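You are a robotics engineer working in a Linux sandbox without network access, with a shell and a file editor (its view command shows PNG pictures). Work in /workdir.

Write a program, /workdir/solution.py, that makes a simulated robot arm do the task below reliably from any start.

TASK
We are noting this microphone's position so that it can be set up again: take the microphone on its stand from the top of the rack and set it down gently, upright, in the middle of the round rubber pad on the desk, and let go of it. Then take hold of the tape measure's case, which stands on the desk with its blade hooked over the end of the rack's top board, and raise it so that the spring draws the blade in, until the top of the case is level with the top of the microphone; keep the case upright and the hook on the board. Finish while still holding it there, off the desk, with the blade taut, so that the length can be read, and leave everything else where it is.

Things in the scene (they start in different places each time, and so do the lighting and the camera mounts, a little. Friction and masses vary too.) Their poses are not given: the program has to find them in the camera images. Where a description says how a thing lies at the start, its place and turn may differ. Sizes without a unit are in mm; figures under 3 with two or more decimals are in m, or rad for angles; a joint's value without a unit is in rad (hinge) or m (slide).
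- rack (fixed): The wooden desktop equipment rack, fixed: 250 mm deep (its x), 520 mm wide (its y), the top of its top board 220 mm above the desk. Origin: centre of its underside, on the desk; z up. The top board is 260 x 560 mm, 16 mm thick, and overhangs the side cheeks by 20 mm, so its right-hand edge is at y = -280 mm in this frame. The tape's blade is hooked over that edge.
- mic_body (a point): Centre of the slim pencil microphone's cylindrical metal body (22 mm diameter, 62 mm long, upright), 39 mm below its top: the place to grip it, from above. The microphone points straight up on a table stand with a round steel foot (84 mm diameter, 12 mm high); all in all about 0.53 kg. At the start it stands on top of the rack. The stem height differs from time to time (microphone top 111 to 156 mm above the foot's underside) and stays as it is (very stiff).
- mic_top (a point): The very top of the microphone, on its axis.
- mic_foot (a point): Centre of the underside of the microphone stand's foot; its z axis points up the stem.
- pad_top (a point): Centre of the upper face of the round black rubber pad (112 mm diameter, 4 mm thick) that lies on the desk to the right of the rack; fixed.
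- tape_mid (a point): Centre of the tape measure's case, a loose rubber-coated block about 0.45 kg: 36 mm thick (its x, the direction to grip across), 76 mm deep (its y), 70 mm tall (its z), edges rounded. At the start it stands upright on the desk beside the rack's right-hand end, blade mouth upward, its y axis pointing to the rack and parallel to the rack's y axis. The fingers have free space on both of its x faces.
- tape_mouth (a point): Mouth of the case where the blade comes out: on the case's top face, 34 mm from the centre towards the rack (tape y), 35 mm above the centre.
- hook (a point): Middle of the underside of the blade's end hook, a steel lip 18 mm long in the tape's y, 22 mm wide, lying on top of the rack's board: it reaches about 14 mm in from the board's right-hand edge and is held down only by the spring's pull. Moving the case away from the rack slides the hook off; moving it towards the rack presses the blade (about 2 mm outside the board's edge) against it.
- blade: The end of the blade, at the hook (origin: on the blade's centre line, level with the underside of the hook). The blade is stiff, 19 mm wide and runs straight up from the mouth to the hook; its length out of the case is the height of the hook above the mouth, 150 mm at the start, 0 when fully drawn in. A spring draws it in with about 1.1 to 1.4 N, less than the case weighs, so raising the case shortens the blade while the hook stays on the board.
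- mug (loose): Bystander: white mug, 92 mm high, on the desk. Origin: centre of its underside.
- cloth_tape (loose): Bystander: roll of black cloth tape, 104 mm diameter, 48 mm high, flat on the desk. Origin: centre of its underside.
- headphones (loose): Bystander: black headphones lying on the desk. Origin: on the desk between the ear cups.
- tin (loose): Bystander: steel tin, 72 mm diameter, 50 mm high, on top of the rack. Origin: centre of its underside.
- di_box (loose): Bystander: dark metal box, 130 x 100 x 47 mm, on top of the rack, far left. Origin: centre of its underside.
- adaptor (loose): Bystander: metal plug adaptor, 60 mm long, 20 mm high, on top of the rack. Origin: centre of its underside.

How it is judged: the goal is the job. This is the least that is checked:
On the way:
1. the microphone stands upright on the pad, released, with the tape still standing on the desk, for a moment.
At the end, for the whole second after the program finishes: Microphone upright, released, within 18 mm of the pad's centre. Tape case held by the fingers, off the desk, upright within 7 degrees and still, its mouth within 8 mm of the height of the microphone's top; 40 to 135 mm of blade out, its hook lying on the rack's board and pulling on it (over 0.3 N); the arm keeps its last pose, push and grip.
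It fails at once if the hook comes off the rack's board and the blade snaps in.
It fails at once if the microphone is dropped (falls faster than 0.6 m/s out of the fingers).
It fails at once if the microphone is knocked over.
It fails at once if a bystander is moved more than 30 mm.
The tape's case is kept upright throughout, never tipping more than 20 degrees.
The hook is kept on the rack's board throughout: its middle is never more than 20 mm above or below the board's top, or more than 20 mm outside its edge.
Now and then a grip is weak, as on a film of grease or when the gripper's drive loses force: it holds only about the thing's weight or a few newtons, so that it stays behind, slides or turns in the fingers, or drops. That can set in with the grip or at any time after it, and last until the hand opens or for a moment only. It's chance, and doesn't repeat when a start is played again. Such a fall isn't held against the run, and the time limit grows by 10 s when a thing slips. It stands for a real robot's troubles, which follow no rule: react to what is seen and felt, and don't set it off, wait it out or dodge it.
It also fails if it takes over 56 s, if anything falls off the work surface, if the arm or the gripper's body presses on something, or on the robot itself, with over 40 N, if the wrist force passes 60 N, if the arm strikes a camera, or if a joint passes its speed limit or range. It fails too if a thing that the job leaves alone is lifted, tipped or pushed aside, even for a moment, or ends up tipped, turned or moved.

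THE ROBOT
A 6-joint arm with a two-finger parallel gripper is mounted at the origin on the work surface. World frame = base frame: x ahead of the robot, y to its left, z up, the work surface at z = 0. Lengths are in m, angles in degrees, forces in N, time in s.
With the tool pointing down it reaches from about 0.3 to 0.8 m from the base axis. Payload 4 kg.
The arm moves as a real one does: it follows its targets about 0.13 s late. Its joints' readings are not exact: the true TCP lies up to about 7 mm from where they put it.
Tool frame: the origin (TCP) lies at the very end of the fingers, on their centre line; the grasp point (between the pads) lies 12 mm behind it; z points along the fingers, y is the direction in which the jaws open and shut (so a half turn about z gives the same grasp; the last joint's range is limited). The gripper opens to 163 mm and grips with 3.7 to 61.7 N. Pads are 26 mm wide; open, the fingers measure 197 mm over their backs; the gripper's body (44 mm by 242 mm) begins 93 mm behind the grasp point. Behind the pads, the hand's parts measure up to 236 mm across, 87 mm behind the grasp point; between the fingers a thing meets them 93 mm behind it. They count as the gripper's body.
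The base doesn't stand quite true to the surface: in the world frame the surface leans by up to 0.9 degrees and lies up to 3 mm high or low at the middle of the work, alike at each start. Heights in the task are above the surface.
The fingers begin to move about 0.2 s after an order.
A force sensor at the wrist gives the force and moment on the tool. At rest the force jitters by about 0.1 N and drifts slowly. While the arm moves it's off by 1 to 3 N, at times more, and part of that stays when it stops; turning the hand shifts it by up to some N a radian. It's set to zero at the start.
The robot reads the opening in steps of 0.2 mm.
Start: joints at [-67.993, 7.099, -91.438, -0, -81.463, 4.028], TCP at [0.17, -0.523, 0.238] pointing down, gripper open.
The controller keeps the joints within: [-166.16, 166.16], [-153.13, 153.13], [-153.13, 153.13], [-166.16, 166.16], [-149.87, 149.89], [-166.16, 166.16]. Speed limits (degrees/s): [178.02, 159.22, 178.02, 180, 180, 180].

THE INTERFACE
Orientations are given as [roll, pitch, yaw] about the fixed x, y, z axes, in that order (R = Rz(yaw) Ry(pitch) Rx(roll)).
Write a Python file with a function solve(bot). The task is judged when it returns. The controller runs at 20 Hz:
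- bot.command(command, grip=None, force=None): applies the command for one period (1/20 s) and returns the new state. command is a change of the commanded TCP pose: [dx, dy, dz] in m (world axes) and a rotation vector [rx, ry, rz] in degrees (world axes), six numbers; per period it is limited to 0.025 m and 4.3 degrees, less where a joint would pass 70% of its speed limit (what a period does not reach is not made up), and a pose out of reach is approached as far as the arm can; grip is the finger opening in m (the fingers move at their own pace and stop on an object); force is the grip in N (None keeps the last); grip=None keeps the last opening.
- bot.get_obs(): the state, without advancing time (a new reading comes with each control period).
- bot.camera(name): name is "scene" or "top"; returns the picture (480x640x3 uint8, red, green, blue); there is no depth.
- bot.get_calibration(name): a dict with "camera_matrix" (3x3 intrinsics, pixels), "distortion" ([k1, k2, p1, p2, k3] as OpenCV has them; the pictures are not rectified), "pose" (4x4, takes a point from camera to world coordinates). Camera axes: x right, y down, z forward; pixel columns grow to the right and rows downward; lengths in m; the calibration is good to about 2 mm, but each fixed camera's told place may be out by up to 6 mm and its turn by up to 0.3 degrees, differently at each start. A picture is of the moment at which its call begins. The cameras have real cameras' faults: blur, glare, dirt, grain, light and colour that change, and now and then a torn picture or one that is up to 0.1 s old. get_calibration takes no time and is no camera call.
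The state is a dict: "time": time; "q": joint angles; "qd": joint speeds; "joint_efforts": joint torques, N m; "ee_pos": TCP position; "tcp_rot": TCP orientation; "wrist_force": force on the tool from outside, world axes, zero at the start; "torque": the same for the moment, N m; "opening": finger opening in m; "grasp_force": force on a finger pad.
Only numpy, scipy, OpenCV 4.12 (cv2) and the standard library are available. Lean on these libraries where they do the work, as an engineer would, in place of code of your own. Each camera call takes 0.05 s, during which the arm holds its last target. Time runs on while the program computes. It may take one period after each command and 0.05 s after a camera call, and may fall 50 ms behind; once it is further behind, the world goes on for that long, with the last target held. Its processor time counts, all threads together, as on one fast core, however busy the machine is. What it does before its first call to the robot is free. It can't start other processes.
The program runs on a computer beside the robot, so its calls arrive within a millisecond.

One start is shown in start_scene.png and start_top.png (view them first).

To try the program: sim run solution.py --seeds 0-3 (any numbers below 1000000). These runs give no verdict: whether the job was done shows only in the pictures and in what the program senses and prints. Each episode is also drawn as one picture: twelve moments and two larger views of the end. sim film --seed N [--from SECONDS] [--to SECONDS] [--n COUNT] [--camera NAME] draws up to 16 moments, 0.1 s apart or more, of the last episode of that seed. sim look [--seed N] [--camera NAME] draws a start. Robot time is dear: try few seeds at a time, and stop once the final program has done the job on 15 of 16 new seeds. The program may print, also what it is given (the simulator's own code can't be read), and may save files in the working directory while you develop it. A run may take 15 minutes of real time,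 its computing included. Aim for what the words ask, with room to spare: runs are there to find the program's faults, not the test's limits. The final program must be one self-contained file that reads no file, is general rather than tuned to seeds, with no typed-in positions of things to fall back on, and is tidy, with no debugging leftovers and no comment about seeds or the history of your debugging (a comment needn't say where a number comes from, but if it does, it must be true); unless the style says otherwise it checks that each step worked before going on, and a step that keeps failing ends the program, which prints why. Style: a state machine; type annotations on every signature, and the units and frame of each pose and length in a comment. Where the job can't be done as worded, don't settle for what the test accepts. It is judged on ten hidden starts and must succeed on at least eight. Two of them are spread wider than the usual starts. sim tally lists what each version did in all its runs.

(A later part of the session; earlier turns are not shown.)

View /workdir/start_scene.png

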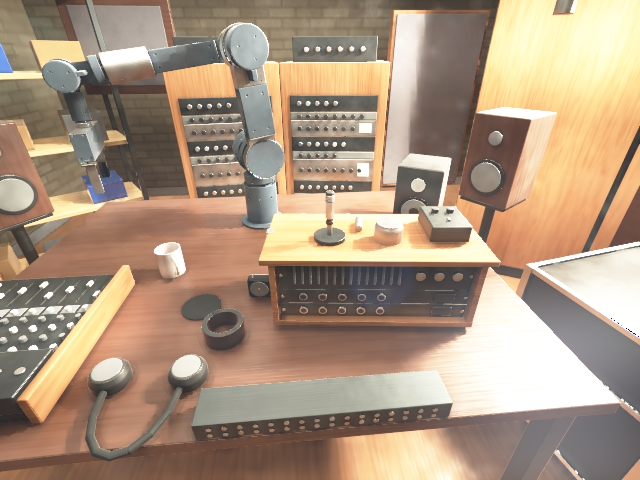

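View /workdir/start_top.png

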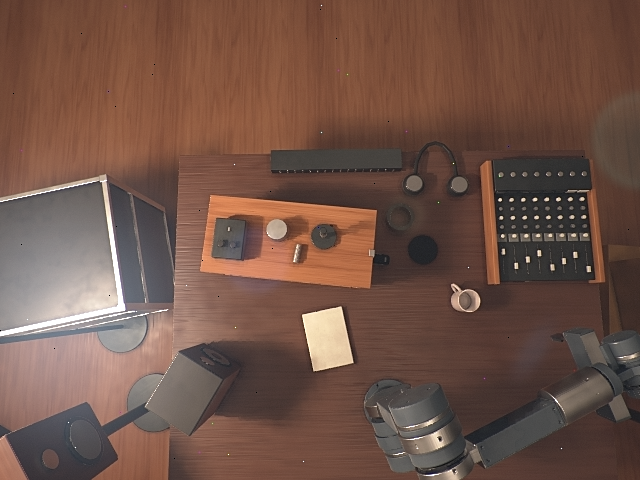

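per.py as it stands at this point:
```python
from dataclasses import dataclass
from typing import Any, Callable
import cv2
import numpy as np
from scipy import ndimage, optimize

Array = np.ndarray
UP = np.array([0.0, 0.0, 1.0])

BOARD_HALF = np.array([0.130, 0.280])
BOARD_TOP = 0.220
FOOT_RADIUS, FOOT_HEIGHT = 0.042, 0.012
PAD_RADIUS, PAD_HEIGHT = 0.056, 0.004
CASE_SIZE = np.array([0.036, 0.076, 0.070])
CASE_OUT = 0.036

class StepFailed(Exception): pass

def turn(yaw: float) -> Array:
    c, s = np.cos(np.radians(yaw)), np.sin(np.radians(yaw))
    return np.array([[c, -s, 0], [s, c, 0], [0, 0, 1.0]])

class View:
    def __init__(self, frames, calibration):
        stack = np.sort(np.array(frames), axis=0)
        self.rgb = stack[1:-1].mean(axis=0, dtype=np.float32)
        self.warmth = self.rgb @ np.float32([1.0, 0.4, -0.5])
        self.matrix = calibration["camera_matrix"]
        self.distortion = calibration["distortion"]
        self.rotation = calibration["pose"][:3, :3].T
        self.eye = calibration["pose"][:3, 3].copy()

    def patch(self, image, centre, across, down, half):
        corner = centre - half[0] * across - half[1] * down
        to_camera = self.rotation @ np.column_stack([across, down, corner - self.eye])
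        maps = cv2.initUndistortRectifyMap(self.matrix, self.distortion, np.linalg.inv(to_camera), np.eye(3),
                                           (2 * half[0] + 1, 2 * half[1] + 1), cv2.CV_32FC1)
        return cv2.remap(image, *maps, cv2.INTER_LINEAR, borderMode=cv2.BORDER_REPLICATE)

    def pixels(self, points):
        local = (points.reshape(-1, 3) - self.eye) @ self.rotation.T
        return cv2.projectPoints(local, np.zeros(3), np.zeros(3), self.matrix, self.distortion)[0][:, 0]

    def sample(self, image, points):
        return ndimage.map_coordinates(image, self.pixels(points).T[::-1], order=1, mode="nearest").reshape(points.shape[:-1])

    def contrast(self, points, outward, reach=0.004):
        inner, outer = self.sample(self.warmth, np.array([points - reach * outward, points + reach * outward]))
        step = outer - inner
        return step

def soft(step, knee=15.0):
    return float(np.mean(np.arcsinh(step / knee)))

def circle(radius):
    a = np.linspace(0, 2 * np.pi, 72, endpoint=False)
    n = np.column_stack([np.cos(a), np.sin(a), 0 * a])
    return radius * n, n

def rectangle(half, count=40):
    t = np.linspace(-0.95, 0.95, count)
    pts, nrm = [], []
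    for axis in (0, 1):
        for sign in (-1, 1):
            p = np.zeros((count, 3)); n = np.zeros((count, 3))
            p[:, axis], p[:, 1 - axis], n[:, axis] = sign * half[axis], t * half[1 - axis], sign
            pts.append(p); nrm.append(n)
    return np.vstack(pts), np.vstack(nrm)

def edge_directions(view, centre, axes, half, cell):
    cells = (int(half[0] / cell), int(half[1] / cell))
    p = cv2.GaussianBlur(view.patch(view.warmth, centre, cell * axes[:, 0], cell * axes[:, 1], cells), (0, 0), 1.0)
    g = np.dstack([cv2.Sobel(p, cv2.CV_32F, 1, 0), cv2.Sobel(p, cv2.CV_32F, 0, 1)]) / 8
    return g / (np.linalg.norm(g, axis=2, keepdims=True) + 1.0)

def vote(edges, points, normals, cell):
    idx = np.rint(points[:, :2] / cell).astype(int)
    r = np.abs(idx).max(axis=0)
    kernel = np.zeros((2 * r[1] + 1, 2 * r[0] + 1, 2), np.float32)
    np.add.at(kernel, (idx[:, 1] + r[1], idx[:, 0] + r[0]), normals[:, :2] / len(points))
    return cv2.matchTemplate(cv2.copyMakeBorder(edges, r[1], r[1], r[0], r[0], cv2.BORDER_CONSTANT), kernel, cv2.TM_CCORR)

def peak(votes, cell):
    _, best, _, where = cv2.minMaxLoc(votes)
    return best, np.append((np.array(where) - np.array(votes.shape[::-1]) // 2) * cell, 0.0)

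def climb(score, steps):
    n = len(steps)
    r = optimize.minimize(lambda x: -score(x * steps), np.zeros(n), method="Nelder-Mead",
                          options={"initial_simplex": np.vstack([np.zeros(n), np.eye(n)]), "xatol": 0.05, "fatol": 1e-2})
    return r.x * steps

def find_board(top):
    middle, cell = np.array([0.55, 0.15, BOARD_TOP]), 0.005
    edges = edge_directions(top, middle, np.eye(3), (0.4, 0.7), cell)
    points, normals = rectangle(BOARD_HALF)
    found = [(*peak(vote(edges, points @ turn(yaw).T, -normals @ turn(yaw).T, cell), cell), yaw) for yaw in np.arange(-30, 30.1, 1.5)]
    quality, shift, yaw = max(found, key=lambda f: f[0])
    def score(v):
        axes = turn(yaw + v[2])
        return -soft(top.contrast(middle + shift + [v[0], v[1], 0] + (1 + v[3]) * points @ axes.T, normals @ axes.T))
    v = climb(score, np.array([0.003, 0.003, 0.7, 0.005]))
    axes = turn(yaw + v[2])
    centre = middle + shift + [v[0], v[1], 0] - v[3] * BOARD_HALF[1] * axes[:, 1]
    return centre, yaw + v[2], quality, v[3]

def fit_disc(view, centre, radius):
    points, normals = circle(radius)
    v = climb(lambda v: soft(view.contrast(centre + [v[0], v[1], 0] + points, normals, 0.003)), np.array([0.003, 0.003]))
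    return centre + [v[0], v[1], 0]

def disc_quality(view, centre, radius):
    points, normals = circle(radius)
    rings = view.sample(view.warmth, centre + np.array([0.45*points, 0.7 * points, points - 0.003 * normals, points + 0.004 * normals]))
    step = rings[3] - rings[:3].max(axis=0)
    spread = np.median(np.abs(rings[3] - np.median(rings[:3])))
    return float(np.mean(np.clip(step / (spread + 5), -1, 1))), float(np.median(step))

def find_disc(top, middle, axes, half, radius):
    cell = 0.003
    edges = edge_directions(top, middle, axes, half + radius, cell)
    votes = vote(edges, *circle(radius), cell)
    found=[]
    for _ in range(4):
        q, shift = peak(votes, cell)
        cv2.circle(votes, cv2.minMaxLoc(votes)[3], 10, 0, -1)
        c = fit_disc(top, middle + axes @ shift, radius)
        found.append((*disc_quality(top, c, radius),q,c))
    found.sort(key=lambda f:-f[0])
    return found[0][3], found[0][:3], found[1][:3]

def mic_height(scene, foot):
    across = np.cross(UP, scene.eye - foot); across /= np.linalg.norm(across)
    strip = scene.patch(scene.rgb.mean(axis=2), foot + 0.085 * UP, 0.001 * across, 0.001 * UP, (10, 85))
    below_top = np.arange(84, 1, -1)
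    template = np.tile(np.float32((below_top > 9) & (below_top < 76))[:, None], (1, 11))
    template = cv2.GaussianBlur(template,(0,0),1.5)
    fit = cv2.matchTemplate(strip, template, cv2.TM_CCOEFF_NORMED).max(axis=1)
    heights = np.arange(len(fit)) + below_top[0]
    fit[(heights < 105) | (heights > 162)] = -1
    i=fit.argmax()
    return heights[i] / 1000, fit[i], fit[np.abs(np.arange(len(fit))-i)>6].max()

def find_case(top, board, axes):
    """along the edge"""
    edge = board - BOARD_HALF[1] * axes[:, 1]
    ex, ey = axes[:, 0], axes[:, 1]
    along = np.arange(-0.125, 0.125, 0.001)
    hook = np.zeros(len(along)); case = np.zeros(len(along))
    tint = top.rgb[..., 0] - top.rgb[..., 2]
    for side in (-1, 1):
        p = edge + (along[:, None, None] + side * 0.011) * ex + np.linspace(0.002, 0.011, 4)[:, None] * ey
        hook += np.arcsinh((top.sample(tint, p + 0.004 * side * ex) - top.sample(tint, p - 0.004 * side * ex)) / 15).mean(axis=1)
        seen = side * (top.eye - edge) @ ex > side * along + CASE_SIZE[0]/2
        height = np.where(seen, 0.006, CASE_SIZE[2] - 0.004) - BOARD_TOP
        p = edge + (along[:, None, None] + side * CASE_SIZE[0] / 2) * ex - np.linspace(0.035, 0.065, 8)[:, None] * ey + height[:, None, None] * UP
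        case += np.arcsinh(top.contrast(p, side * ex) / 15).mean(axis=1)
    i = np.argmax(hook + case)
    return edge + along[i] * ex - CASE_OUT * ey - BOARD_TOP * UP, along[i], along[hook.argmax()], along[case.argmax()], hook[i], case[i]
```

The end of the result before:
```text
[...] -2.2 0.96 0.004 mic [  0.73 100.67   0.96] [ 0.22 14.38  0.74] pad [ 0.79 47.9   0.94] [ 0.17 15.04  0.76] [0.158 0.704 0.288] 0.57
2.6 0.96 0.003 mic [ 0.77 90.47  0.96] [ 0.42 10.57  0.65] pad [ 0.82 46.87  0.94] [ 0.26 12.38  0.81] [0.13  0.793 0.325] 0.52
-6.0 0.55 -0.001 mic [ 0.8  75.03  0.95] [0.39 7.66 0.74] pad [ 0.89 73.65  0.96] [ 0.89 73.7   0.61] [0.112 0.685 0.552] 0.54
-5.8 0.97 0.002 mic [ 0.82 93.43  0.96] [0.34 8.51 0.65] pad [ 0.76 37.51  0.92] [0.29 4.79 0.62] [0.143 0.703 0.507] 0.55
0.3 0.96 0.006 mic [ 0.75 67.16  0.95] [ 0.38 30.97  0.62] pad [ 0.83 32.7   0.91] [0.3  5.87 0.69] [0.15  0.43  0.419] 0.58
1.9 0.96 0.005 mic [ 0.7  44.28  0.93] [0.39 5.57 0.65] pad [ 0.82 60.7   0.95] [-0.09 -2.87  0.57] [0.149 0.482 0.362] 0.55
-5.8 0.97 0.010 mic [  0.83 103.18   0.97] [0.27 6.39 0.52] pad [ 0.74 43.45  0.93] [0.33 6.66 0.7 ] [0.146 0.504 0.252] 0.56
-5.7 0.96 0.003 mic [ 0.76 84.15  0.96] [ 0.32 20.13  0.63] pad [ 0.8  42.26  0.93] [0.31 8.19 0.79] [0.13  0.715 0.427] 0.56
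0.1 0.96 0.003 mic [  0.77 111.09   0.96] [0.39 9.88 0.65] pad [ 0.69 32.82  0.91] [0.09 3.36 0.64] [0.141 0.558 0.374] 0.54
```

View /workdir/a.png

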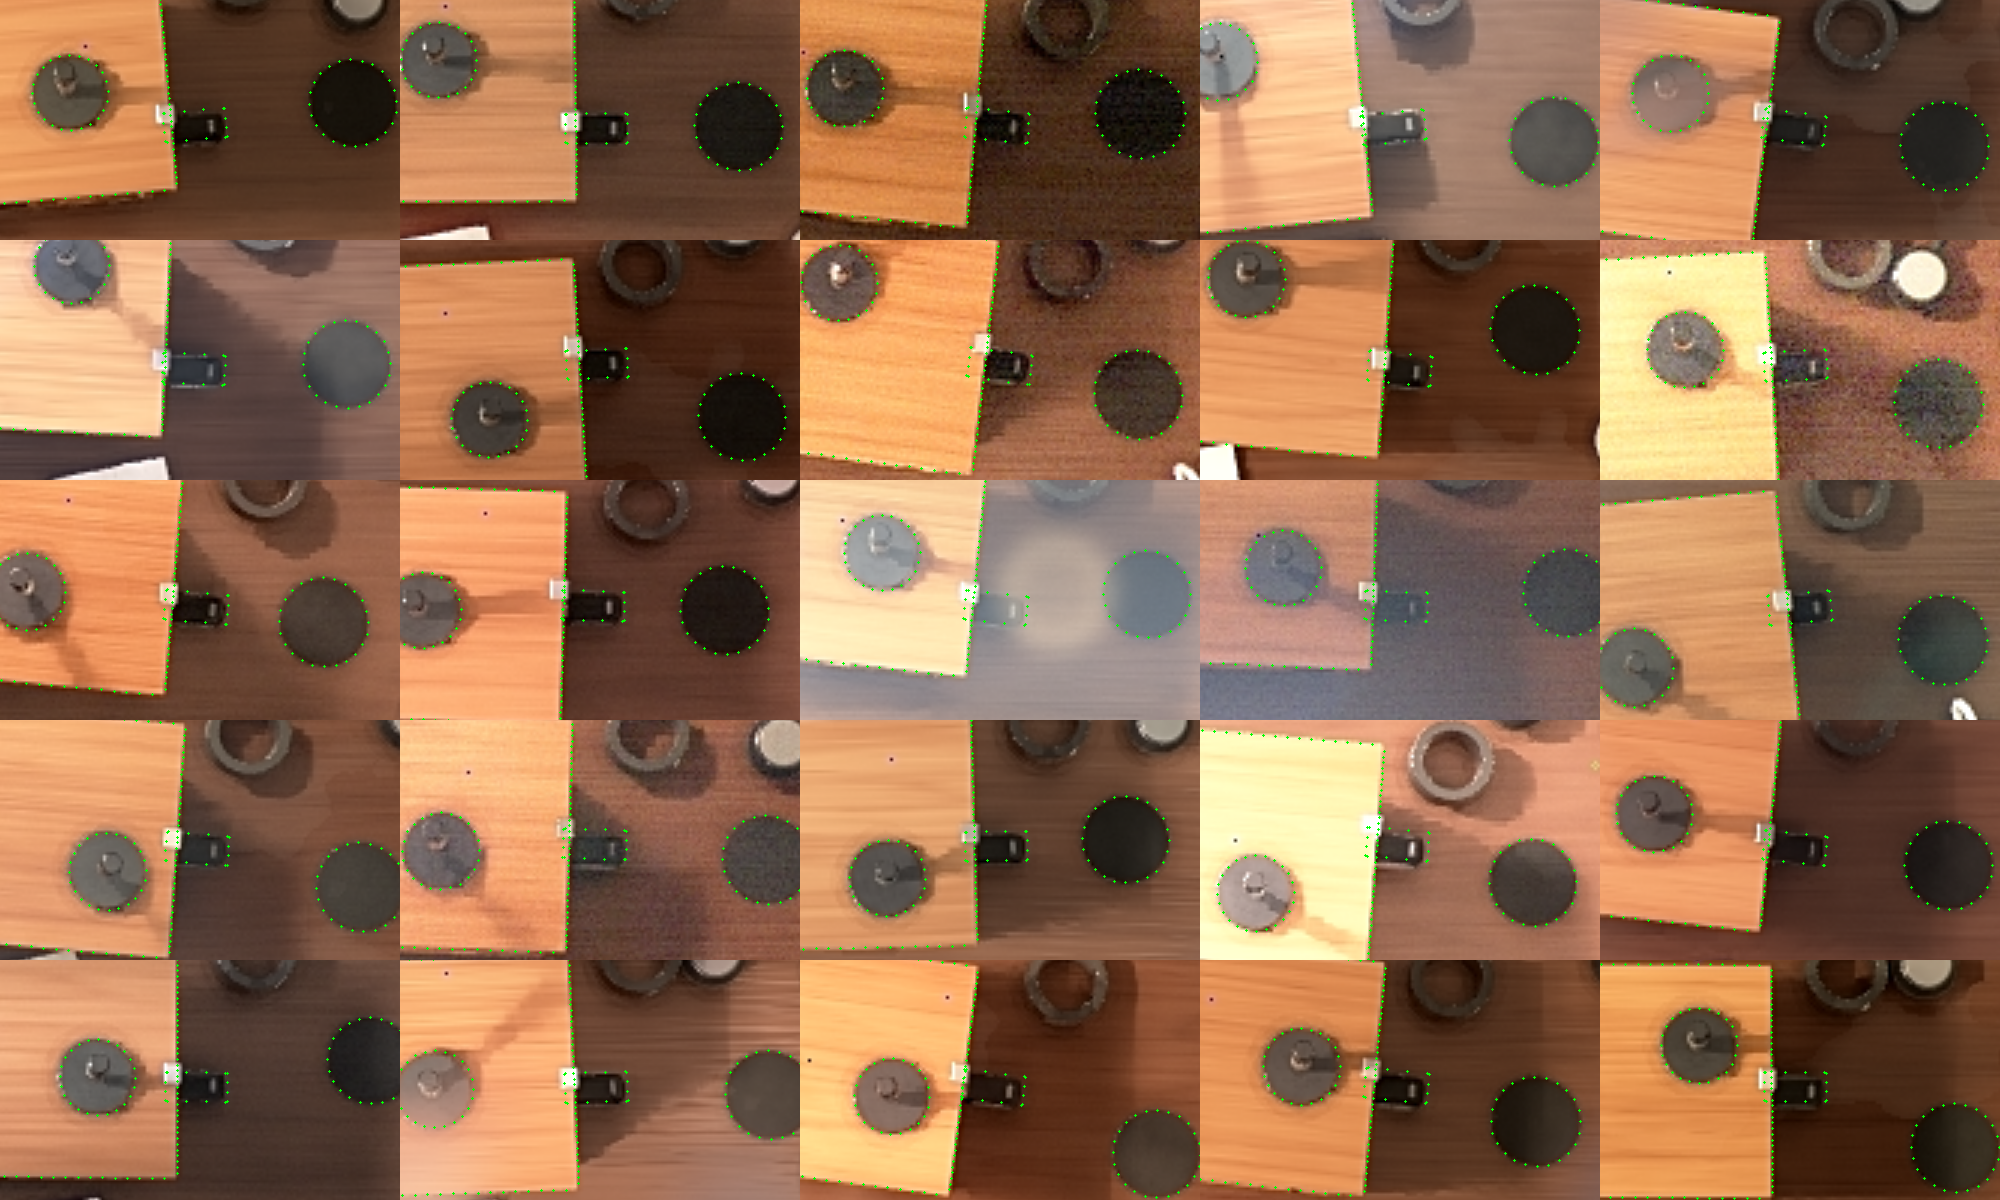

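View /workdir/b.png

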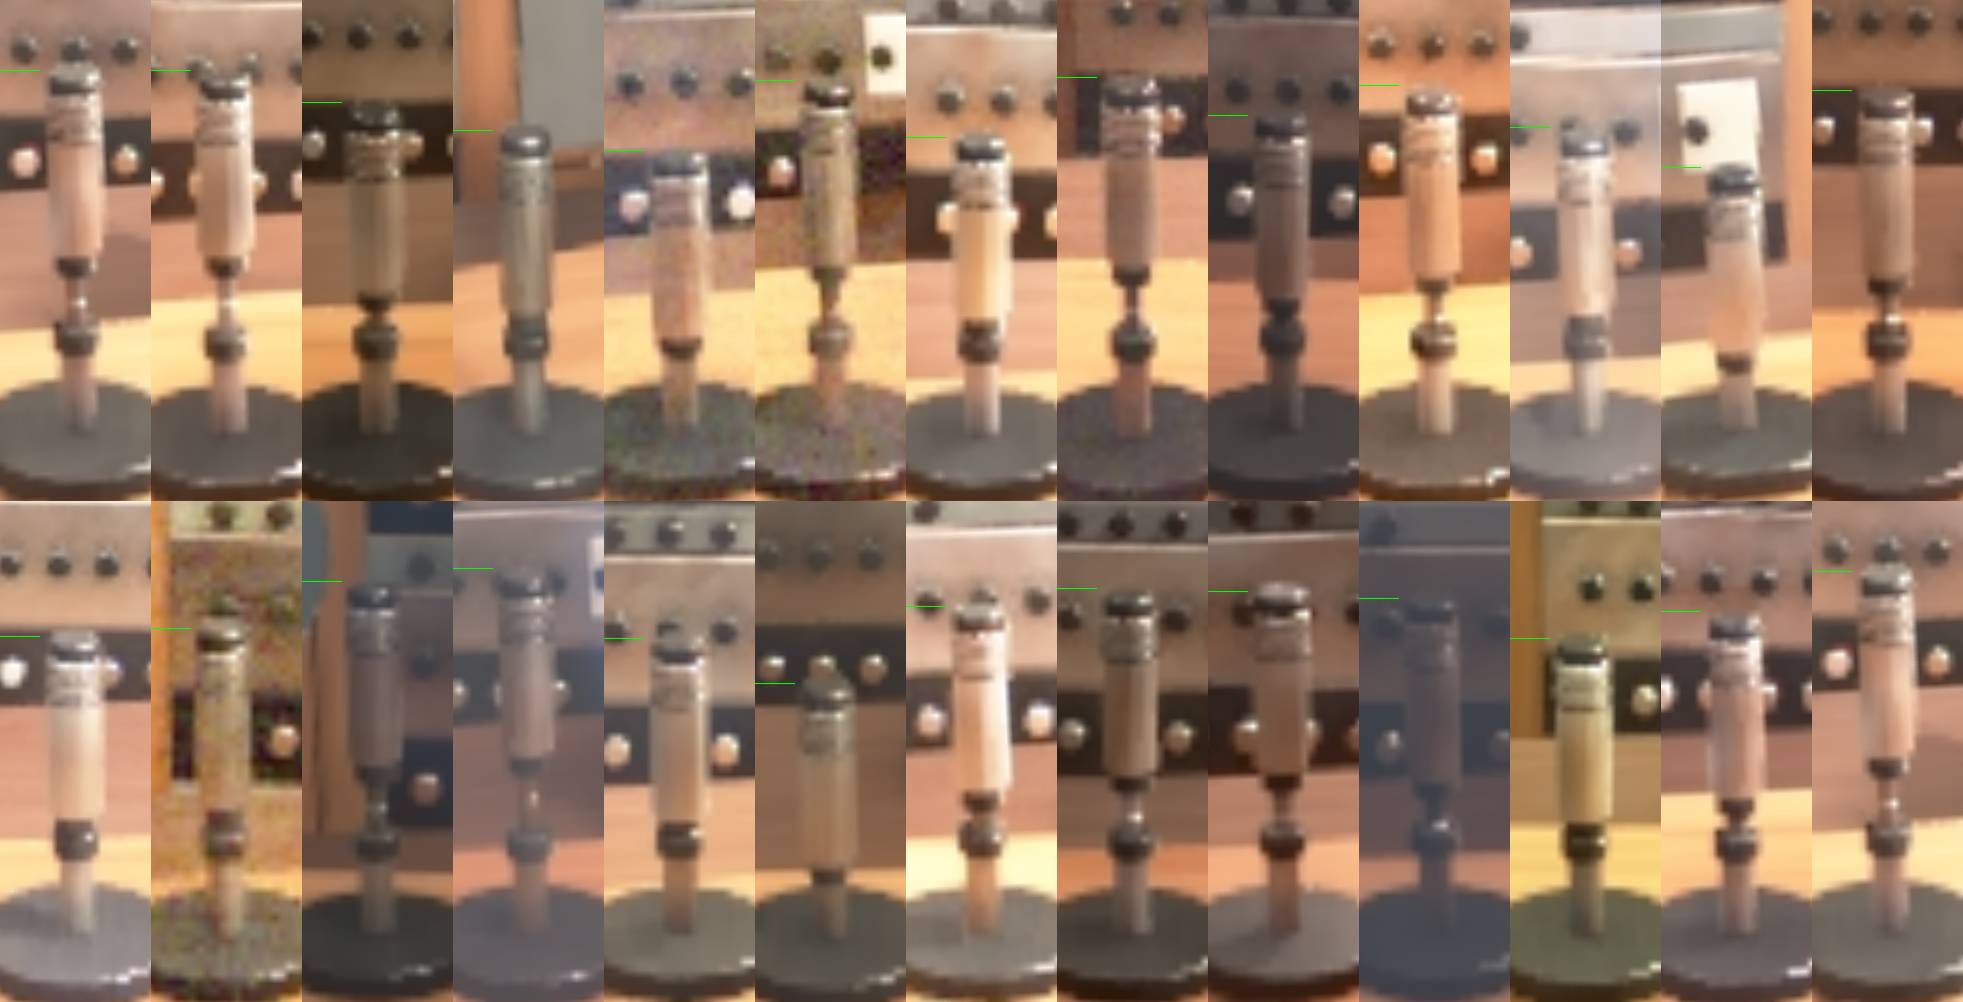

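```bash
cd /workdir; cat > k.py <<'E'
import numpy as np,pickle,glob
np.set_printoptions(precision=4,suppress=True)
d=pickle.load(open(glob.glob('data/e*.pkl')[0],'rb'))
q=np.radians([o['q'] for p,o in d['log']]);P=np.array([o['ee_pos'] for p,o in d['log']])
r=np.hypot(P[:,0],P[:,1]);a=q[:,1];b=a-q[:,2]
print(np.degrees(q[[0,50,-1]]),P[[0,50,-1]])
A=np.r_[np.c_[np.sin(a),np.sin(b),0*a,1+0*a,-np.cos(b)],np.c_[np.cos(a),np.cos(b),1+0*a,0*a,np.sin(b)]]
x=np.linalg.lstsq(A,np.r_[r,P[:,2]],rcond=None);print(x[0],np.sqrt(x[1]/len(A)))
L=x[0][0]+x[0][1]
for z in (.3,.35,.4,.43): print(z,np.sqrt(L*L-(z-x[0][2])**2))
E
python3 k.py
```

```text
[[-67.9929   7.0986 -91.5042   0.0027 -81.4634   4.0279]
 [-12.5058   1.7404 -86.6916  -0.0504 -91.535   77.543 ]
 [-12.5119   2.0575 -93.122    0.0331 -84.7471 -10.6113]] [[ 0.1696 -0.5227  0.2379]
 [ 0.4998 -0.1507  0.3307]
 [ 0.5002 -0.1504  0.2706]]
[ 0.358   0.5099 -0.0426  0.0015  0.0016] [0.0002]
0.3 0.7974365724063129
0.35 0.7740422571273344
0.4 0.7465773534111708
0.43 0.7279557279883291
```

```bash
cd /workdir; cat > solution.py <<'E'
"""Set the microphone on its pad, then hold the tape measure's case level with the microphone's top.

The cameras give every place to within about a centimetre; light touches with the fingers do the rest.
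Units: m, degrees, N, s. Points and vectors are in the world (base) frame unless a comment says otherwise.
"""
from dataclasses import dataclass
from enum import Enum, auto
from typing import Any, Callable, Sequence

import cv2
import numpy as np
from scipy import interpolate, ndimage, optimize, signal
from scipy.spatial.transform import Rotation

Array = np.ndarray
UP = np.array([0.0, 0.0, 1.0])  # unit vector, world
PERIOD = 0.05  # s

# Sizes of the things, m.
BOARD_HALF = np.array([0.130, 0.280])  # half of the top board, rack x and y
BOARD_TOP = 0.220  # above the desk
FOOT_RADIUS, FOOT_HEIGHT = 0.042, 0.012
MIC_WIDTH = 0.022
MIC_HEIGHTS = (0.111, 0.156)  # least and greatest, foot's underside to top
PAD_RADIUS, PAD_HEIGHT = 0.056, 0.004
CASE_WIDTH, CASE_HEIGHT = 0.036, 0.070  # tape x and z
CASE_OUT = 0.036  # the case's centre outside the board's right-hand edge, along rack -y

# Where the TCP goes on the things, m.
MIC_GRIP_DEPTH = 0.051  # below the microphone's top, so that the grasp point is at the body's centre
CASE_GRIP_DEPTH = 0.034  # below the case's top
CASE_GRIP_BACK = 0.010  # from the case's centre along tape -y, where weight and spring pull balance

# Forces, N.
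MIC_GRIP, CASE_GRIP, LIGHT_GRIP = 25.0, 40.0, 5.0
MIC_LOAD = 5.2  # nominal weight
CASE_LOAD = 3.2  # nominal weight less the spring's pull
BUMP = 12.0  # a change of wrist force that stops a free move

MAX_FAILURES = 3  # per step


class StepFailed(Exception):
    """A step did not work; the message says why."""


def turn(yaw: float) -> Array:
    """Rotation matrix for yaw (degrees about world z); its columns are the turned axes."""
    return Rotation.from_euler("z", yaw, degrees=True).as_matrix()


def at_height(point: Array, z: float) -> Array:
    """The point (m, world) moved to world height z (m)."""
    return np.array([point[0], point[1], z])


# ---------------------------------------------------------------- vision

class View:
    """One camera's picture, averaged over several frames and addressed by world points."""

    def __init__(self, frames: Sequence[Array], calibration: dict[str, Array]) -> None:
        # Leaving out each pixel's extremes removes torn frames.
        self.rgb = np.sort(np.array(frames), axis=0)[1:-1].mean(axis=0, dtype=np.float32)
        # High on wood, low on the black and grey things, even under glare.
        self.warmth = self.rgb @ np.float32([1.0, 0.4, -0.5])
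        self.grey = cv2.cvtColor(self.rgb, cv2.COLOR_RGB2GRAY)
        self.matrix = calibration["camera_matrix"]
        self.distortion = calibration["distortion"]
        self.rotation = calibration["pose"][:3, :3].T  # world axes to camera axes
        self.eye = calibration["pose"][:3, 3]  # m, world

    def patch(self, image: Array, centre: Array, across: Array, down: Array, half: tuple[int, int]) -> Array:
        """The image on a plane: centre and the steps per column and row in m, world; half size in cells."""
        corner = centre - half[0] * across - half[1] * down
        to_camera = self.rotation @ np.column_stack([across, down, corner - self.eye])
        maps = cv2.initUndistortRectifyMap(self.matrix, self.distortion, np.linalg.inv(to_camera), np.eye(3),
                                           (2 * half[0] + 1, 2 * half[1] + 1), cv2.CV_32FC1)
        return cv2.remap(image, *maps, cv2.INTER_LINEAR, borderMode=cv2.BORDER_REPLICATE)

    def sample(self, image: Array, points: Array) -> Array:
        """The image's values where the points (..., 3; m, world) appear."""
        local = (points.reshape(-1, 3) - self.eye) @ self.rotation.T
        pixels = cv2.projectPoints(local, np.zeros(3), np.zeros(3), self.matrix, self.distortion)[0][:, 0]
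        return ndimage.map_coordinates(image, pixels.T[::-1], order=1, mode="nearest").reshape(points.shape[:-1])

    def contrast(self, image: Array, points: Array, outward: Array) -> Array:
        """Compressed rise of the image across an outline: points in m and unit normals, world."""
        reach = 0.0035 * outward  # m
        inner, outer = self.sample(image, np.array([points - reach, points + reach]))
        return np.arcsinh((outer - inner) / 15.0)


def circle(radius: float) -> tuple[Array, Array]:
    """Points (m, from the centre) and outward normals of a level circle of the radius (m)."""
    angles = np.linspace(0.0, 2.0 * np.pi, 72, endpoint=False)
    normals = np.column_stack([np.cos(angles), np.sin(angles), np.zeros(len(angles))])
    return radius * normals, normals


def board_outline() -> tuple[Array, Array]:
    """Points (m, from the board's centre) and outward normals of the top board's edge, rack axes."""
    sides = np.array([[1.0, 0, 0], [0, 1, 0], [-1, 0, 0], [0, -1, 0]])
    normals = np.repeat(sides, 40, axis=0)
    along = np.tile(np.linspace(-0.95, 0.95, 40), 4)[:, None] * np.cross(UP, normals)
    return (normals + along) * np.append(BOARD_HALF, 0.0), normals


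def edge_directions(view: View, centre: Array, axes: Array, half: Array, cell: float) -> Array:
    """Near-unit warmth gradients on a level plane: centre (m, world), half size (m, in axes), cell (m)."""
    cells = (int(half[0] / cell), int(half[1] / cell))
    plane = cv2.GaussianBlur(view.patch(view.warmth, centre, cell * axes[:, 0], cell * axes[:, 1], cells), (0, 0), 1.0)
    gradient = np.dstack([cv2.Sobel(plane, cv2.CV_32F, 1, 0), cv2.Sobel(plane, cv2.CV_32F, 0, 1)]) / 8.0
    return gradient / (np.linalg.norm(gradient, axis=2, keepdims=True) + 1.0)


def vote(edges: Array, points: Array, normals: Array, cell: float) -> Array:
    """How well (-1 to 1) an outline (m, in the plane's axes) fits the edges when centred on each cell (m)."""
    index = np.rint(points[:, :2] / cell).astype(int)
    wide, high = np.abs(index).max(axis=0)
    kernel = np.zeros((2 * high + 1, 2 * wide + 1, 2), np.float32)
    np.add.at(kernel, (index[:, 1] + high, index[:, 0] + wide), normals[:, :2] / len(points))
    padded = cv2.copyMakeBorder(edges, high, high, wide, wide, cv2.BORDER_CONSTANT)
    return cv2.matchTemplate(padded, kernel, cv2.TM_CCORR)


def peak(votes: Array, cell: float) -> tuple[float, Array]:
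    """The best vote and its place (m from the plane's centre, in the plane's axes); cell in m."""
    _, best, _, where = cv2.minMaxLoc(votes)
    return best, np.append((np.array(where) - np.array(votes.shape[::-1]) // 2) * cell, 0.0)


def climb(score: Callable[[Array], float], steps: Array) -> Array:
    """The nearest maximum of score, starting from zero with the given step for each argument."""
    count = len(steps)
    options = {"initial_simplex": np.vstack([np.zeros(count), np.eye(count)]), "xatol": 0.05, "fatol": 0.01}
    return optimize.minimize(lambda x: -score(x * steps), np.zeros(count), method="Nelder-Mead", options=options).x * steps


def find_board(top: View) -> tuple[Array, float]:
    """The middle of the board's right-hand top edge (m, world) and the rack's yaw (degrees)."""
    middle, half, cell = np.array([0.5, 0.1, BOARD_TOP]), np.array([0.45, 0.8]), 0.005  # m: all the arm reaches
    edges = edge_directions(top, middle, np.eye(3), half, cell)
    points, normals = board_outline()
    quality, shift, yaw = max(((*peak(vote(edges, points @ turn(yaw).T, -normals @ turn(yaw).T, cell), cell), yaw)
                               for yaw in np.arange(-30.0, 30.1, 1.5)), key=lambda found: found[0])
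    if quality < 0.45:
        raise StepFailed("the rack's board is not seen")

    def score(change: Array) -> float:  # change: x and y (m, world), yaw (degrees), scale
        axes = turn(yaw + change[2])
        outline = middle + shift + [change[0], change[1], 0.0] + (1.0 + change[3]) * points @ axes.T
        return -top.contrast(top.warmth, outline, normals @ axes.T).mean()

    dx, dy, dyaw, scale = climb(score, np.array([0.003, 0.003, 0.7, 0.005]))
    return middle + shift + [dx, dy, 0.0] - (1.0 + scale) * BOARD_HALF[1] * turn(yaw + dyaw)[:, 1], yaw + dyaw


def fit_disc(view: View, centre: Array, radius: float) -> Array:
    """The centre (m, world) of the level dark disc of the radius (m) nearest to the given centre."""
    points, normals = circle(radius)
    shift = climb(lambda d: view.contrast(view.warmth, centre + np.append(d, 0.0) + points, normals).mean(),
                  np.array([0.003, 0.003]))
    return centre + np.append(shift, 0.0)


def disc_quality(view: View, centre: Array, radius: float) -> float:
    """Near 1 where a disc (m, world) is dark all over and ends at its radius; rings and smaller discs score low."""
    points, normals = circle(radius)
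    rings = np.array([0.45 * points, 0.7 * points, points - 0.003 * normals, points + 0.004 * normals])
    values = view.sample(view.warmth, centre + rings)
    spread = np.median(np.abs(values[3] - np.median(values[:3])))
    return float(np.clip((values[3] - values[:3].max(axis=0)) / (spread + 5.0), -1.0, 1.0).mean())


def find_disc(top: View, middle: Array, axes: Array, half: Array, radius: float, name: str) -> Array:
    """The centre (m, world) of a dark disc of the radius (m) within half (m, in axes) of middle (m, world)."""
    cell = 0.003  # m
    votes = vote(edge_directions(top, middle, axes, half + radius, cell), *circle(radius), cell)
    found = []
    for _ in range(4):
        fit, shift = peak(votes, cell)
        cv2.circle(votes, cv2.minMaxLoc(votes)[3], 10, 0.0, -1)
        centre = fit_disc(top, middle + axes @ shift, radius)
        found.append((fit + disc_quality(top, centre, radius), centre))
    quality, centre = max(found, key=lambda candidate: candidate[0])
    if quality < 1.15:
        raise StepFailed(f"the {name} is not seen")
    return centre


def find_case(top: View, edge: Array, axes: Array) -> Array:
    """The centre of the case's underside (m, world), from the hook and the case along the board's edge (m, world)."""
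    rack_x, rack_y = axes[:, 0], axes[:, 1]
    along = np.arange(-0.120, 0.120, 0.001)  # m, rack x
    line = edge + along[:, None, None] * rack_x
    tint = top.rgb[..., 0] - top.rgb[..., 2]  # low on the steel hook, however bright it is
    score = np.zeros(len(along))
    for side in (-1.0, 1.0):
        hook_side = line + side * 0.011 * rack_x + np.linspace(0.002, 0.011, 4)[:, None] * rack_y
        score += top.contrast(tint, hook_side, side * rack_x).mean(axis=1)
        # A face turned to the camera is outlined by its lower edge, one turned away by its upper edge.
        facing = side * ((top.eye - edge) @ rack_x - along) > CASE_WIDTH / 2
        drop = BOARD_TOP - np.where(facing, 0.006, CASE_HEIGHT - 0.004)  # m
        case_side = (line + side * CASE_WIDTH / 2 * rack_x - np.linspace(0.035, 0.065, 8)[:, None] * rack_y
                     - drop[:, None, None] * UP)
        score += top.contrast(top.warmth, case_side, side * rack_x).mean(axis=1)
    if score.max() < 1.2:
        raise StepFailed("the tape measure is not seen")
    return line[score.argmax(), 0] - CASE_OUT * rack_y - BOARD_TOP * UP


def sideways(view: View, point: Array) -> Array:
    """The level unit vector (world) square to the line of sight to the point (m, world)."""
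    across = np.cross(UP, view.eye - point)
    return across / np.linalg.norm(across)


def find_mic_height(scene: View, foot: Array) -> float:
    """The microphone's height (m): its bright body between two dark ends, above foot (m, world, as scene sees it)."""
    strip = scene.patch(scene.grey, foot + 0.085 * UP, 0.001 * sideways(scene, foot), 0.001 * UP, (10, 85))
    below_top = np.arange(84, 1, -1)  # mm
    body = ndimage.gaussian_filter1d(np.float32((below_top > 9) & (below_top < 76)), 1.5)
    fit = cv2.matchTemplate(strip, np.tile(body[:, None], (1, 11)), cv2.TM_CCOEFF_NORMED).max(axis=1)
    heights = (np.arange(len(fit)) + below_top[0]) / 1000.0
    fit[(heights < MIC_HEIGHTS[0] - 0.005) | (heights > MIC_HEIGHTS[1] + 0.005)] = -1.0
    return float(np.clip(heights[fit.argmax()], *MIC_HEIGHTS))


# ---------------------------------------------------------------- arm

class Arm:
    """Smooth and force-guarded moves with the tool pointing down."""

    def __init__(self, bot: Any) -> None:
        self.bot = bot
        self.state = bot.get_obs()
        self.target = self.position.copy()  # commanded TCP, m, world
        self.attitude = Rotation.from_euler("xyz", self.state["tcp_rot"], degrees=True)  # commanded, tool to world

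    @property
    def position(self) -> Array:
        """The TCP as the joints read it, m, world."""
        return self.state["ee_pos"]

    @property
    def force(self) -> Array:
        """The force on the tool, N, world."""
        return self.state["wrist_force"]

    @property
    def opening(self) -> float:
        """The gap between the fingers, m."""
        return self.state["opening"]

    def step(self, shift: Array = np.zeros(3), spin: Array = np.zeros(3), opening: float | None = None,
             grip: float | None = None) -> None:
        """One period: shift (m) and spin (rotation vector, degrees) in world axes; opening in m, grip in N."""
        self.state = self.bot.command(np.concatenate([shift, spin]), grip=opening, force=grip)
        self.target = self.target + shift
        self.attitude = Rotation.from_rotvec(spin, degrees=True) * self.attitude

    def rest(self, seconds: float) -> Array:
        """Hold still; returns the mean force (N, world) over the last 0.2 s or less."""
        forces = []
        for _ in range(round(seconds / PERIOD)):
            self.step()
            forces.append(self.force)
        return np.mean(forces[-4:], axis=0)

    def look(self, camera: str, count: int) -> View:
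        """The camera's view, from count frames."""
        return View([self.bot.camera(camera) for _ in range(count)], self.bot.get_calibration(camera))

    def move(self, goal: Array, speed: float, yaw: float | None = None, via: Sequence[Array] = (),
             watch: Callable[[], None] | None = None) -> None:
        """Go to goal at up to speed (m/s), curving towards the via points (m, world) and turning to yaw (degrees)."""
        curve = interpolate.BPoly(np.array([self.target, *via, goal])[:, None], [0.0, 1.0])(np.linspace(0.0, 1.0, 60))
        run = np.append(0.0, np.cumsum(np.linalg.norm(np.diff(curve, axis=0), axis=1) + 1e-9))  # m along the curve
        spin = np.zeros(3)
        if yaw is not None:
            wanted = Rotation.from_euler("xyz", [180.0, 0.0, yaw], degrees=True)
            spin = (wanted * self.attitude.inv()).as_rotvec(degrees=True)
        cruise = max(run[-1] / speed, np.linalg.norm(spin) / 80.0)  # s
        ramp = min(0.15 + 0.6 * speed + np.linalg.norm(spin) / 600.0, max(cruise, 0.2))  # s
        periods = int(np.ceil((max(cruise, ramp) + ramp) / PERIOD))
        shares = signal.windows.tukey(periods + 2, min(1.0, 2.0 * ramp / (periods * PERIOD)))[1:-1]
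        shares /= shares.sum()
        path = interpolate.interp1d(run / run[-1], curve, axis=0)(np.minimum(np.cumsum(shares), 1.0))
        start = self.force
        for point, share in zip(path, shares):
            self.step(point - self.target, share * spin)
            if np.linalg.norm(self.force - start) > BUMP:
                self.back_off(0.003 * (self.force - start) / np.linalg.norm(self.force - start))
                raise StepFailed("the hand ran into something")
            if watch is not None:
                watch()

    def arrive(self) -> None:
        """Let the arm catch up, and make up any way that the controller's limits cut off."""
        goal = self.target
        for _ in range(3):
            self.rest(0.2)
            if np.linalg.norm(self.position - goal) < 0.003:
                return
            self.rest(0.2)
            self.target = self.position.copy()
            self.move(goal, 0.1)
        raise StepFailed("the arm cannot reach its goal")

    def back_off(self, shift: Array) -> None:
        """Put the target at once where the TCP is now, plus shift (m, world)."""
        self.step(np.clip(self.position + shift - self.target, -0.014, 0.014))

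    def touch_down(self, lowest: float, speed: float, threshold: float) -> float | None:
        """Sink at speed (m/s) until pushed up by threshold (N); the TCP's world height (m) there, None at lowest (m)."""
        free = self.rest(0.15)[2]
        while self.target[2] > lowest:
            self.step(-speed * PERIOD * UP)
            if self.force[2] - free > threshold:
                height = float(self.position[2])
                self.back_off(np.zeros(3))
                return height
        return None

    def set_opening(self, opening: float) -> None:
        """Open or close the fingers to opening (m) and wait for them."""
        for _ in range(30):
            self.step(opening=opening)
            if abs(self.opening - opening) < 0.003:
                return
        raise StepFailed("the fingers do not reach their opening")

    def centre_on(self, width: float) -> bool:
        """Close slowly on a thing of the width (m) until a finger feels it, then centre on it. False if none is there."""
        jaw = self.attitude.apply([0.0, 1.0, 0.0]) * [1.0, 1.0, 0.0]  # unit vector, world
        free = self.rest(0.2)
        order = self.opening  # m
        while self.opening > width - 0.005:
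            order = max(order - 0.030 * PERIOD, 0.0)
            self.step(opening=order, grip=LIGHT_GRIP)
            push = (self.force - free) @ jaw
            if abs(push) > 0.6 or self.state["grasp_force"] > 1.5:
                gap = max(self.opening - width, 0.0) / 2.0  # m by which the thing is off centre
                goal = self.target + np.sign(push) * gap * jaw
                self.step((goal - self.target) / 2.0, opening=max(self.opening, width + 0.004))
                self.step(goal - self.target)
                return True
        return False

    def grasp(self, width: float, grip: float) -> None:
        """Squeeze a thing of the width (m) with grip (N), and check that it is between the pads."""
        for _ in range(16):
            self.step(opening=0.0, grip=grip)
            if self.state["grasp_force"] > 0.8 * grip:
                break
        self.rest(0.1)
        if abs(self.opening - width) > 0.004:
            raise StepFailed("the fingers closed beside the thing")


# ---------------------------------------------------------------- task

class Job:
    def __init__(self, bot):
        self.arm = Arm(bot)


def solve(bot):
    arm = Arm(bot)
    def say(*a): print('%.2f' % arm.state['time'], *a)
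    top, scene = arm.look("top", 5), arm.look("scene", 5)
    edge, yaw = find_board(top); axes = turn(yaw)
    mic = find_disc(top, edge + BOARD_HALF[1] * axes[:, 1] + 0.010 * UP, axes, BOARD_HALF - 0.03, FOOT_RADIUS, "mic") - 0.010 * UP
    pad = find_disc(top, edge - 0.216 * UP - 0.27 * axes[:, 1], axes, np.array([.22, .18]), PAD_RADIUS, "pad")
    case = find_case(top, edge, axes)
    H = find_mic_height(scene, fit_disc(scene, mic + 0.006 * UP, FOOT_RADIUS + 0.002) - 0.006 * UP)
    say(mic, pad, case, yaw, H)
    over = mic + (H + 0.025) * UP
    arm.step(opening=0.066, grip=LIGHT_GRIP)
    arm.move(over, 0.45, yaw, via=[at_height((arm.target + over) / 2, over[2] + 0.03)]); arm.arrive()
    arm.move(mic + (H - MIC_GRIP_DEPTH) * UP, 0.15); arm.rest(0.1)
    say('c', arm.centre_on(MIC_WIDTH), arm.opening, arm.target - mic)
    arm.step(opening=0.066); arm.rest(0.2)
    arm.move(arm.target, 0.1, yaw - 90); arm.rest(0.1)
    say('c', arm.centre_on(MIC_WIDTH), arm.opening, arm.target - mic)
    arm.grasp(MIC_WIDTH, MIC_GRIP)
    off = at_height(arm.position - mic, 0); zg = arm.position[2]
    say('grasp', off, arm.opening)
    arm.look('scene', 3)
    f0 = arm.rest(0.1)
    arm.move(arm.target + 0.02 * UP, 0.08)
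    say('weight', arm.rest(0.3) - f0)
    arm.look('scene', 3)
    put = at_height(pad + off, zg - 0.216)
    arm.move(put + 0.05 * UP, 0.3, via=[at_height(put, zg + 0.06)] * 3)
    arm.rest(0.1); arm.look('scene', 3)
    arm.move(put + 0.012 * UP, 0.06)
    z = arm.touch_down(put[2] - 0.015, 0.015, 2.5)
    say('down', z - put[2]); arm.rest(0.2)
    arm.set_opening(0.05)
    arm.move(at_height(arm.target, z + MIC_GRIP_DEPTH + 0.02), 0.15)
    arm.set_opening(0.0)
    arm.move(arm.target - 0.008 * UP, 0.05)
    z1 = arm.touch_down(z + 0.03, 0.012, 2.0)
    say('mic top', z1, z1 - z, z1 - H - .004)
    spot = case + off
    arm.move(spot + 0.085 * UP - 0.004 * axes[:, 1], 0.2, via=[arm.target + 0.06 * UP, at_height(spot - 0.03 * axes[:, 1], z1 + 0.06)]); arm.arrive()
    z2 = arm.touch_down(0.05, 0.012, 2.0)
    say('case top', z2)
    arm.move(at_height(spot - CASE_GRIP_BACK * axes[:, 1], z2 + 0.008), 0.05)
    arm.set_opening(0.062)
    arm.move(at_height(arm.target, z2 - CASE_GRIP_DEPTH), 0.1); arm.rest(0.1)
    say('c', arm.centre_on(CASE_WIDTH), arm.opening, arm.target - spot)
    arm.grasp(CASE_WIDTH, CASE_GRIP)
    arm.look('scene', 3)
    f0 = arm.rest(0.1)
    arm.move(arm.target + (z1 - z2) * UP, 0.06)
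    say('weight', arm.rest(0.3) - f0, arm.opening)
    arm.look('scene', 3)
E
cat > wrap.py <<'E'

_solve = solve
def solve(bot):
    import pickle, time, traceback
    log = {'steps': [], 'pics': [], 'cal': {n: bot.get_calibration(n) for n in ('scene', 'top')}}
    class P:
        def __getattr__(s, n): return getattr(bot, n)
        def command(s, c, grip=None, force=None):
            o = bot.command(c, grip=grip, force=force); log['steps'].append((np.array(c), grip, force, o)); return o
        def camera(s, n):
            o = bot.get_obs(); im = bot.camera(n); log['pics'].append((n, o, im)); return im
    np.set_printoptions(precision=4, suppress=True)
    try: _solve(P())
    except Exception: print(traceback.format_exc())
    name = '/workdir/runs/r%.2f.pkl' % time.time(); print(name)
    pickle.dump(log, open(name, 'wb'))
E
mkdir -p runs; cat solution.py wrap.py > dev.py; sim run dev.py --seeds 0-1
cat > lg.py <<'E'
import numpy as np,pickle,sys,glob
np.set_printoptions(precision=2,suppress=True,linewidth=200,sign=' ',floatmode='fixed')
f=sorted(glob.glob('runs/*.pkl'))[int(sys.argv[1])] if len(sys.argv[1])<4 else sys.argv[1]
d=pickle.load(open(f,'rb'))
for c,g,fo,o in d['steps']:
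    if float(sys.argv[2])<=o['time']<=float(sys.argv[3]): print('%.2f'%o['time'],c[:3]*1e3,o['ee_pos']*1e3,o['wrist_force'],o['torque']*10,None if g is None else round(g*1e3,1),'%.1f %.1f'%(o['opening']*1e3,o['grasp_force']))
E
```

```text
seed 0: ran (21.91 s, 0.31 s of it while the program computed)
  peaks (forces smoothed over 0.04 s; joint_speed as a share of its limit): {'wrist_N': 20.05, 'joint_speed': 0.42}
  printed:
    0.00 [0.5219 0.2439 0.22  ] [ 0.4833 -0.0938  0.004 ] [0.501 0.1   0.   ] -6.7795280749665 0.123
    6.36 c True 0.021901 [0.    0.    0.072]
    10.21 c True 0.021901 [0.    0.    0.072]
    10.36 grasp [ 0.0001 -0.0004  0.    ] 0.024073
    11.36 weight [ 0.0034 -0.2099 -6.5318]
    16.16 down -0.003215989466900493
    20.36 mic top 0.1185024154140866 0.04489136737651239 -0.0084975845859134
    Traceback (most recent call last):
      File "/workdir/dev.py", line 433, in solve
        try: _solve(P())
             ~~~~~~^^^^^
      File "/workdir/dev.py", line 408, in solve
        arm.move(spot + 0.085 * UP - 0.004 * axes[:, 1], 0.2, via=[arm.target + 0.06 * UP, at_height(spot - 0.03 * axes[:, 1], z1 + 0.06)]); arm.arrive()
        ~~~~~~~~^^^^^^^^^^^^^^^^^^^^^^^^^^^^^^^^^^^^^^^^^^^^^^^^^^^^^^^^^^^^^^^^^^^^^^^^^^^^^^^^^^^^^^^^^^^^^^^^^^^^^^^^^^^^^^^^^^^^^^^^^^^
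      File "/workdir/dev.py", line 295, in move
        raise StepFailed("the hand ran into something")
    program.StepFailed: the hand ran into something
    
    /workdir/runs/r1799215667.53.pkl
seed 1: ran (21.29 s, 0.29 s of it while the program computed)
  peaks (forces smoothed over 0.04 s; joint_speed as a share of its limit): {'wrist_N': 20.4, 'joint_speed': 0.42}
  printed:
    0.00 [0.5442 0.3626 0.22  ] [ 0.4798 -0.0338  0.004 ] [0.4891 0.169  0.    ] 6.179563297599102 0.133
    5.99 c True 0.038372 [ 0.001  -0.0097  0.082 ]
    9.39 c True 0.032399000000000004 [ 0.0077 -0.009   0.082 ]
    9.84 grasp [ 0.0083 -0.0095  0.    ] 0.021358000000000002
    10.84 weight [-0.1348 -0.0474 -0.3279]
    15.84 down -0.0032745162095713237
    19.74 mic top 0.13148484437945396 0.048768291497423386 -0.005515155620546049
    Traceback (most recent call last):
      File "/workdir/dev.py", line 433, in solve
        try: _solve(P())
             ~~~~~~^^^^^
      File "/workdir/dev.py", line 408, in solve
        arm.move(spot + 0.085 * UP - 0.004 * axes[:, 1], 0.2, via=[arm.target + 0.06 * UP, at_height(spot - 0.03 * axes[:, 1], z1 + 0.06)]); arm.arrive()
        ~~~~~~~~^^^^^^^^^^^^^^^^^^^^^^^^^^^^^^^^^^^^^^^^^^^^^^^^^^^^^^^^^^^^^^^^^^^^^^^^^^^^^^^^^^^^^^^^^^^^^^^^^^^^^^^^^^^^^^^^^^^^^^^^^^^
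      File "/workdir/dev.py", line 295, in move
        raise StepFailed("the hand ran into something")
    program.StepFailed: the hand ran into something
    
    /workdir/runs/r1799215666.70.pkl
seed 0 drawn, picture: /workdir/pics/film_27_0.png
seed 1 drawn, picture: /workdir/pics/film_27_1.png
2 run
```

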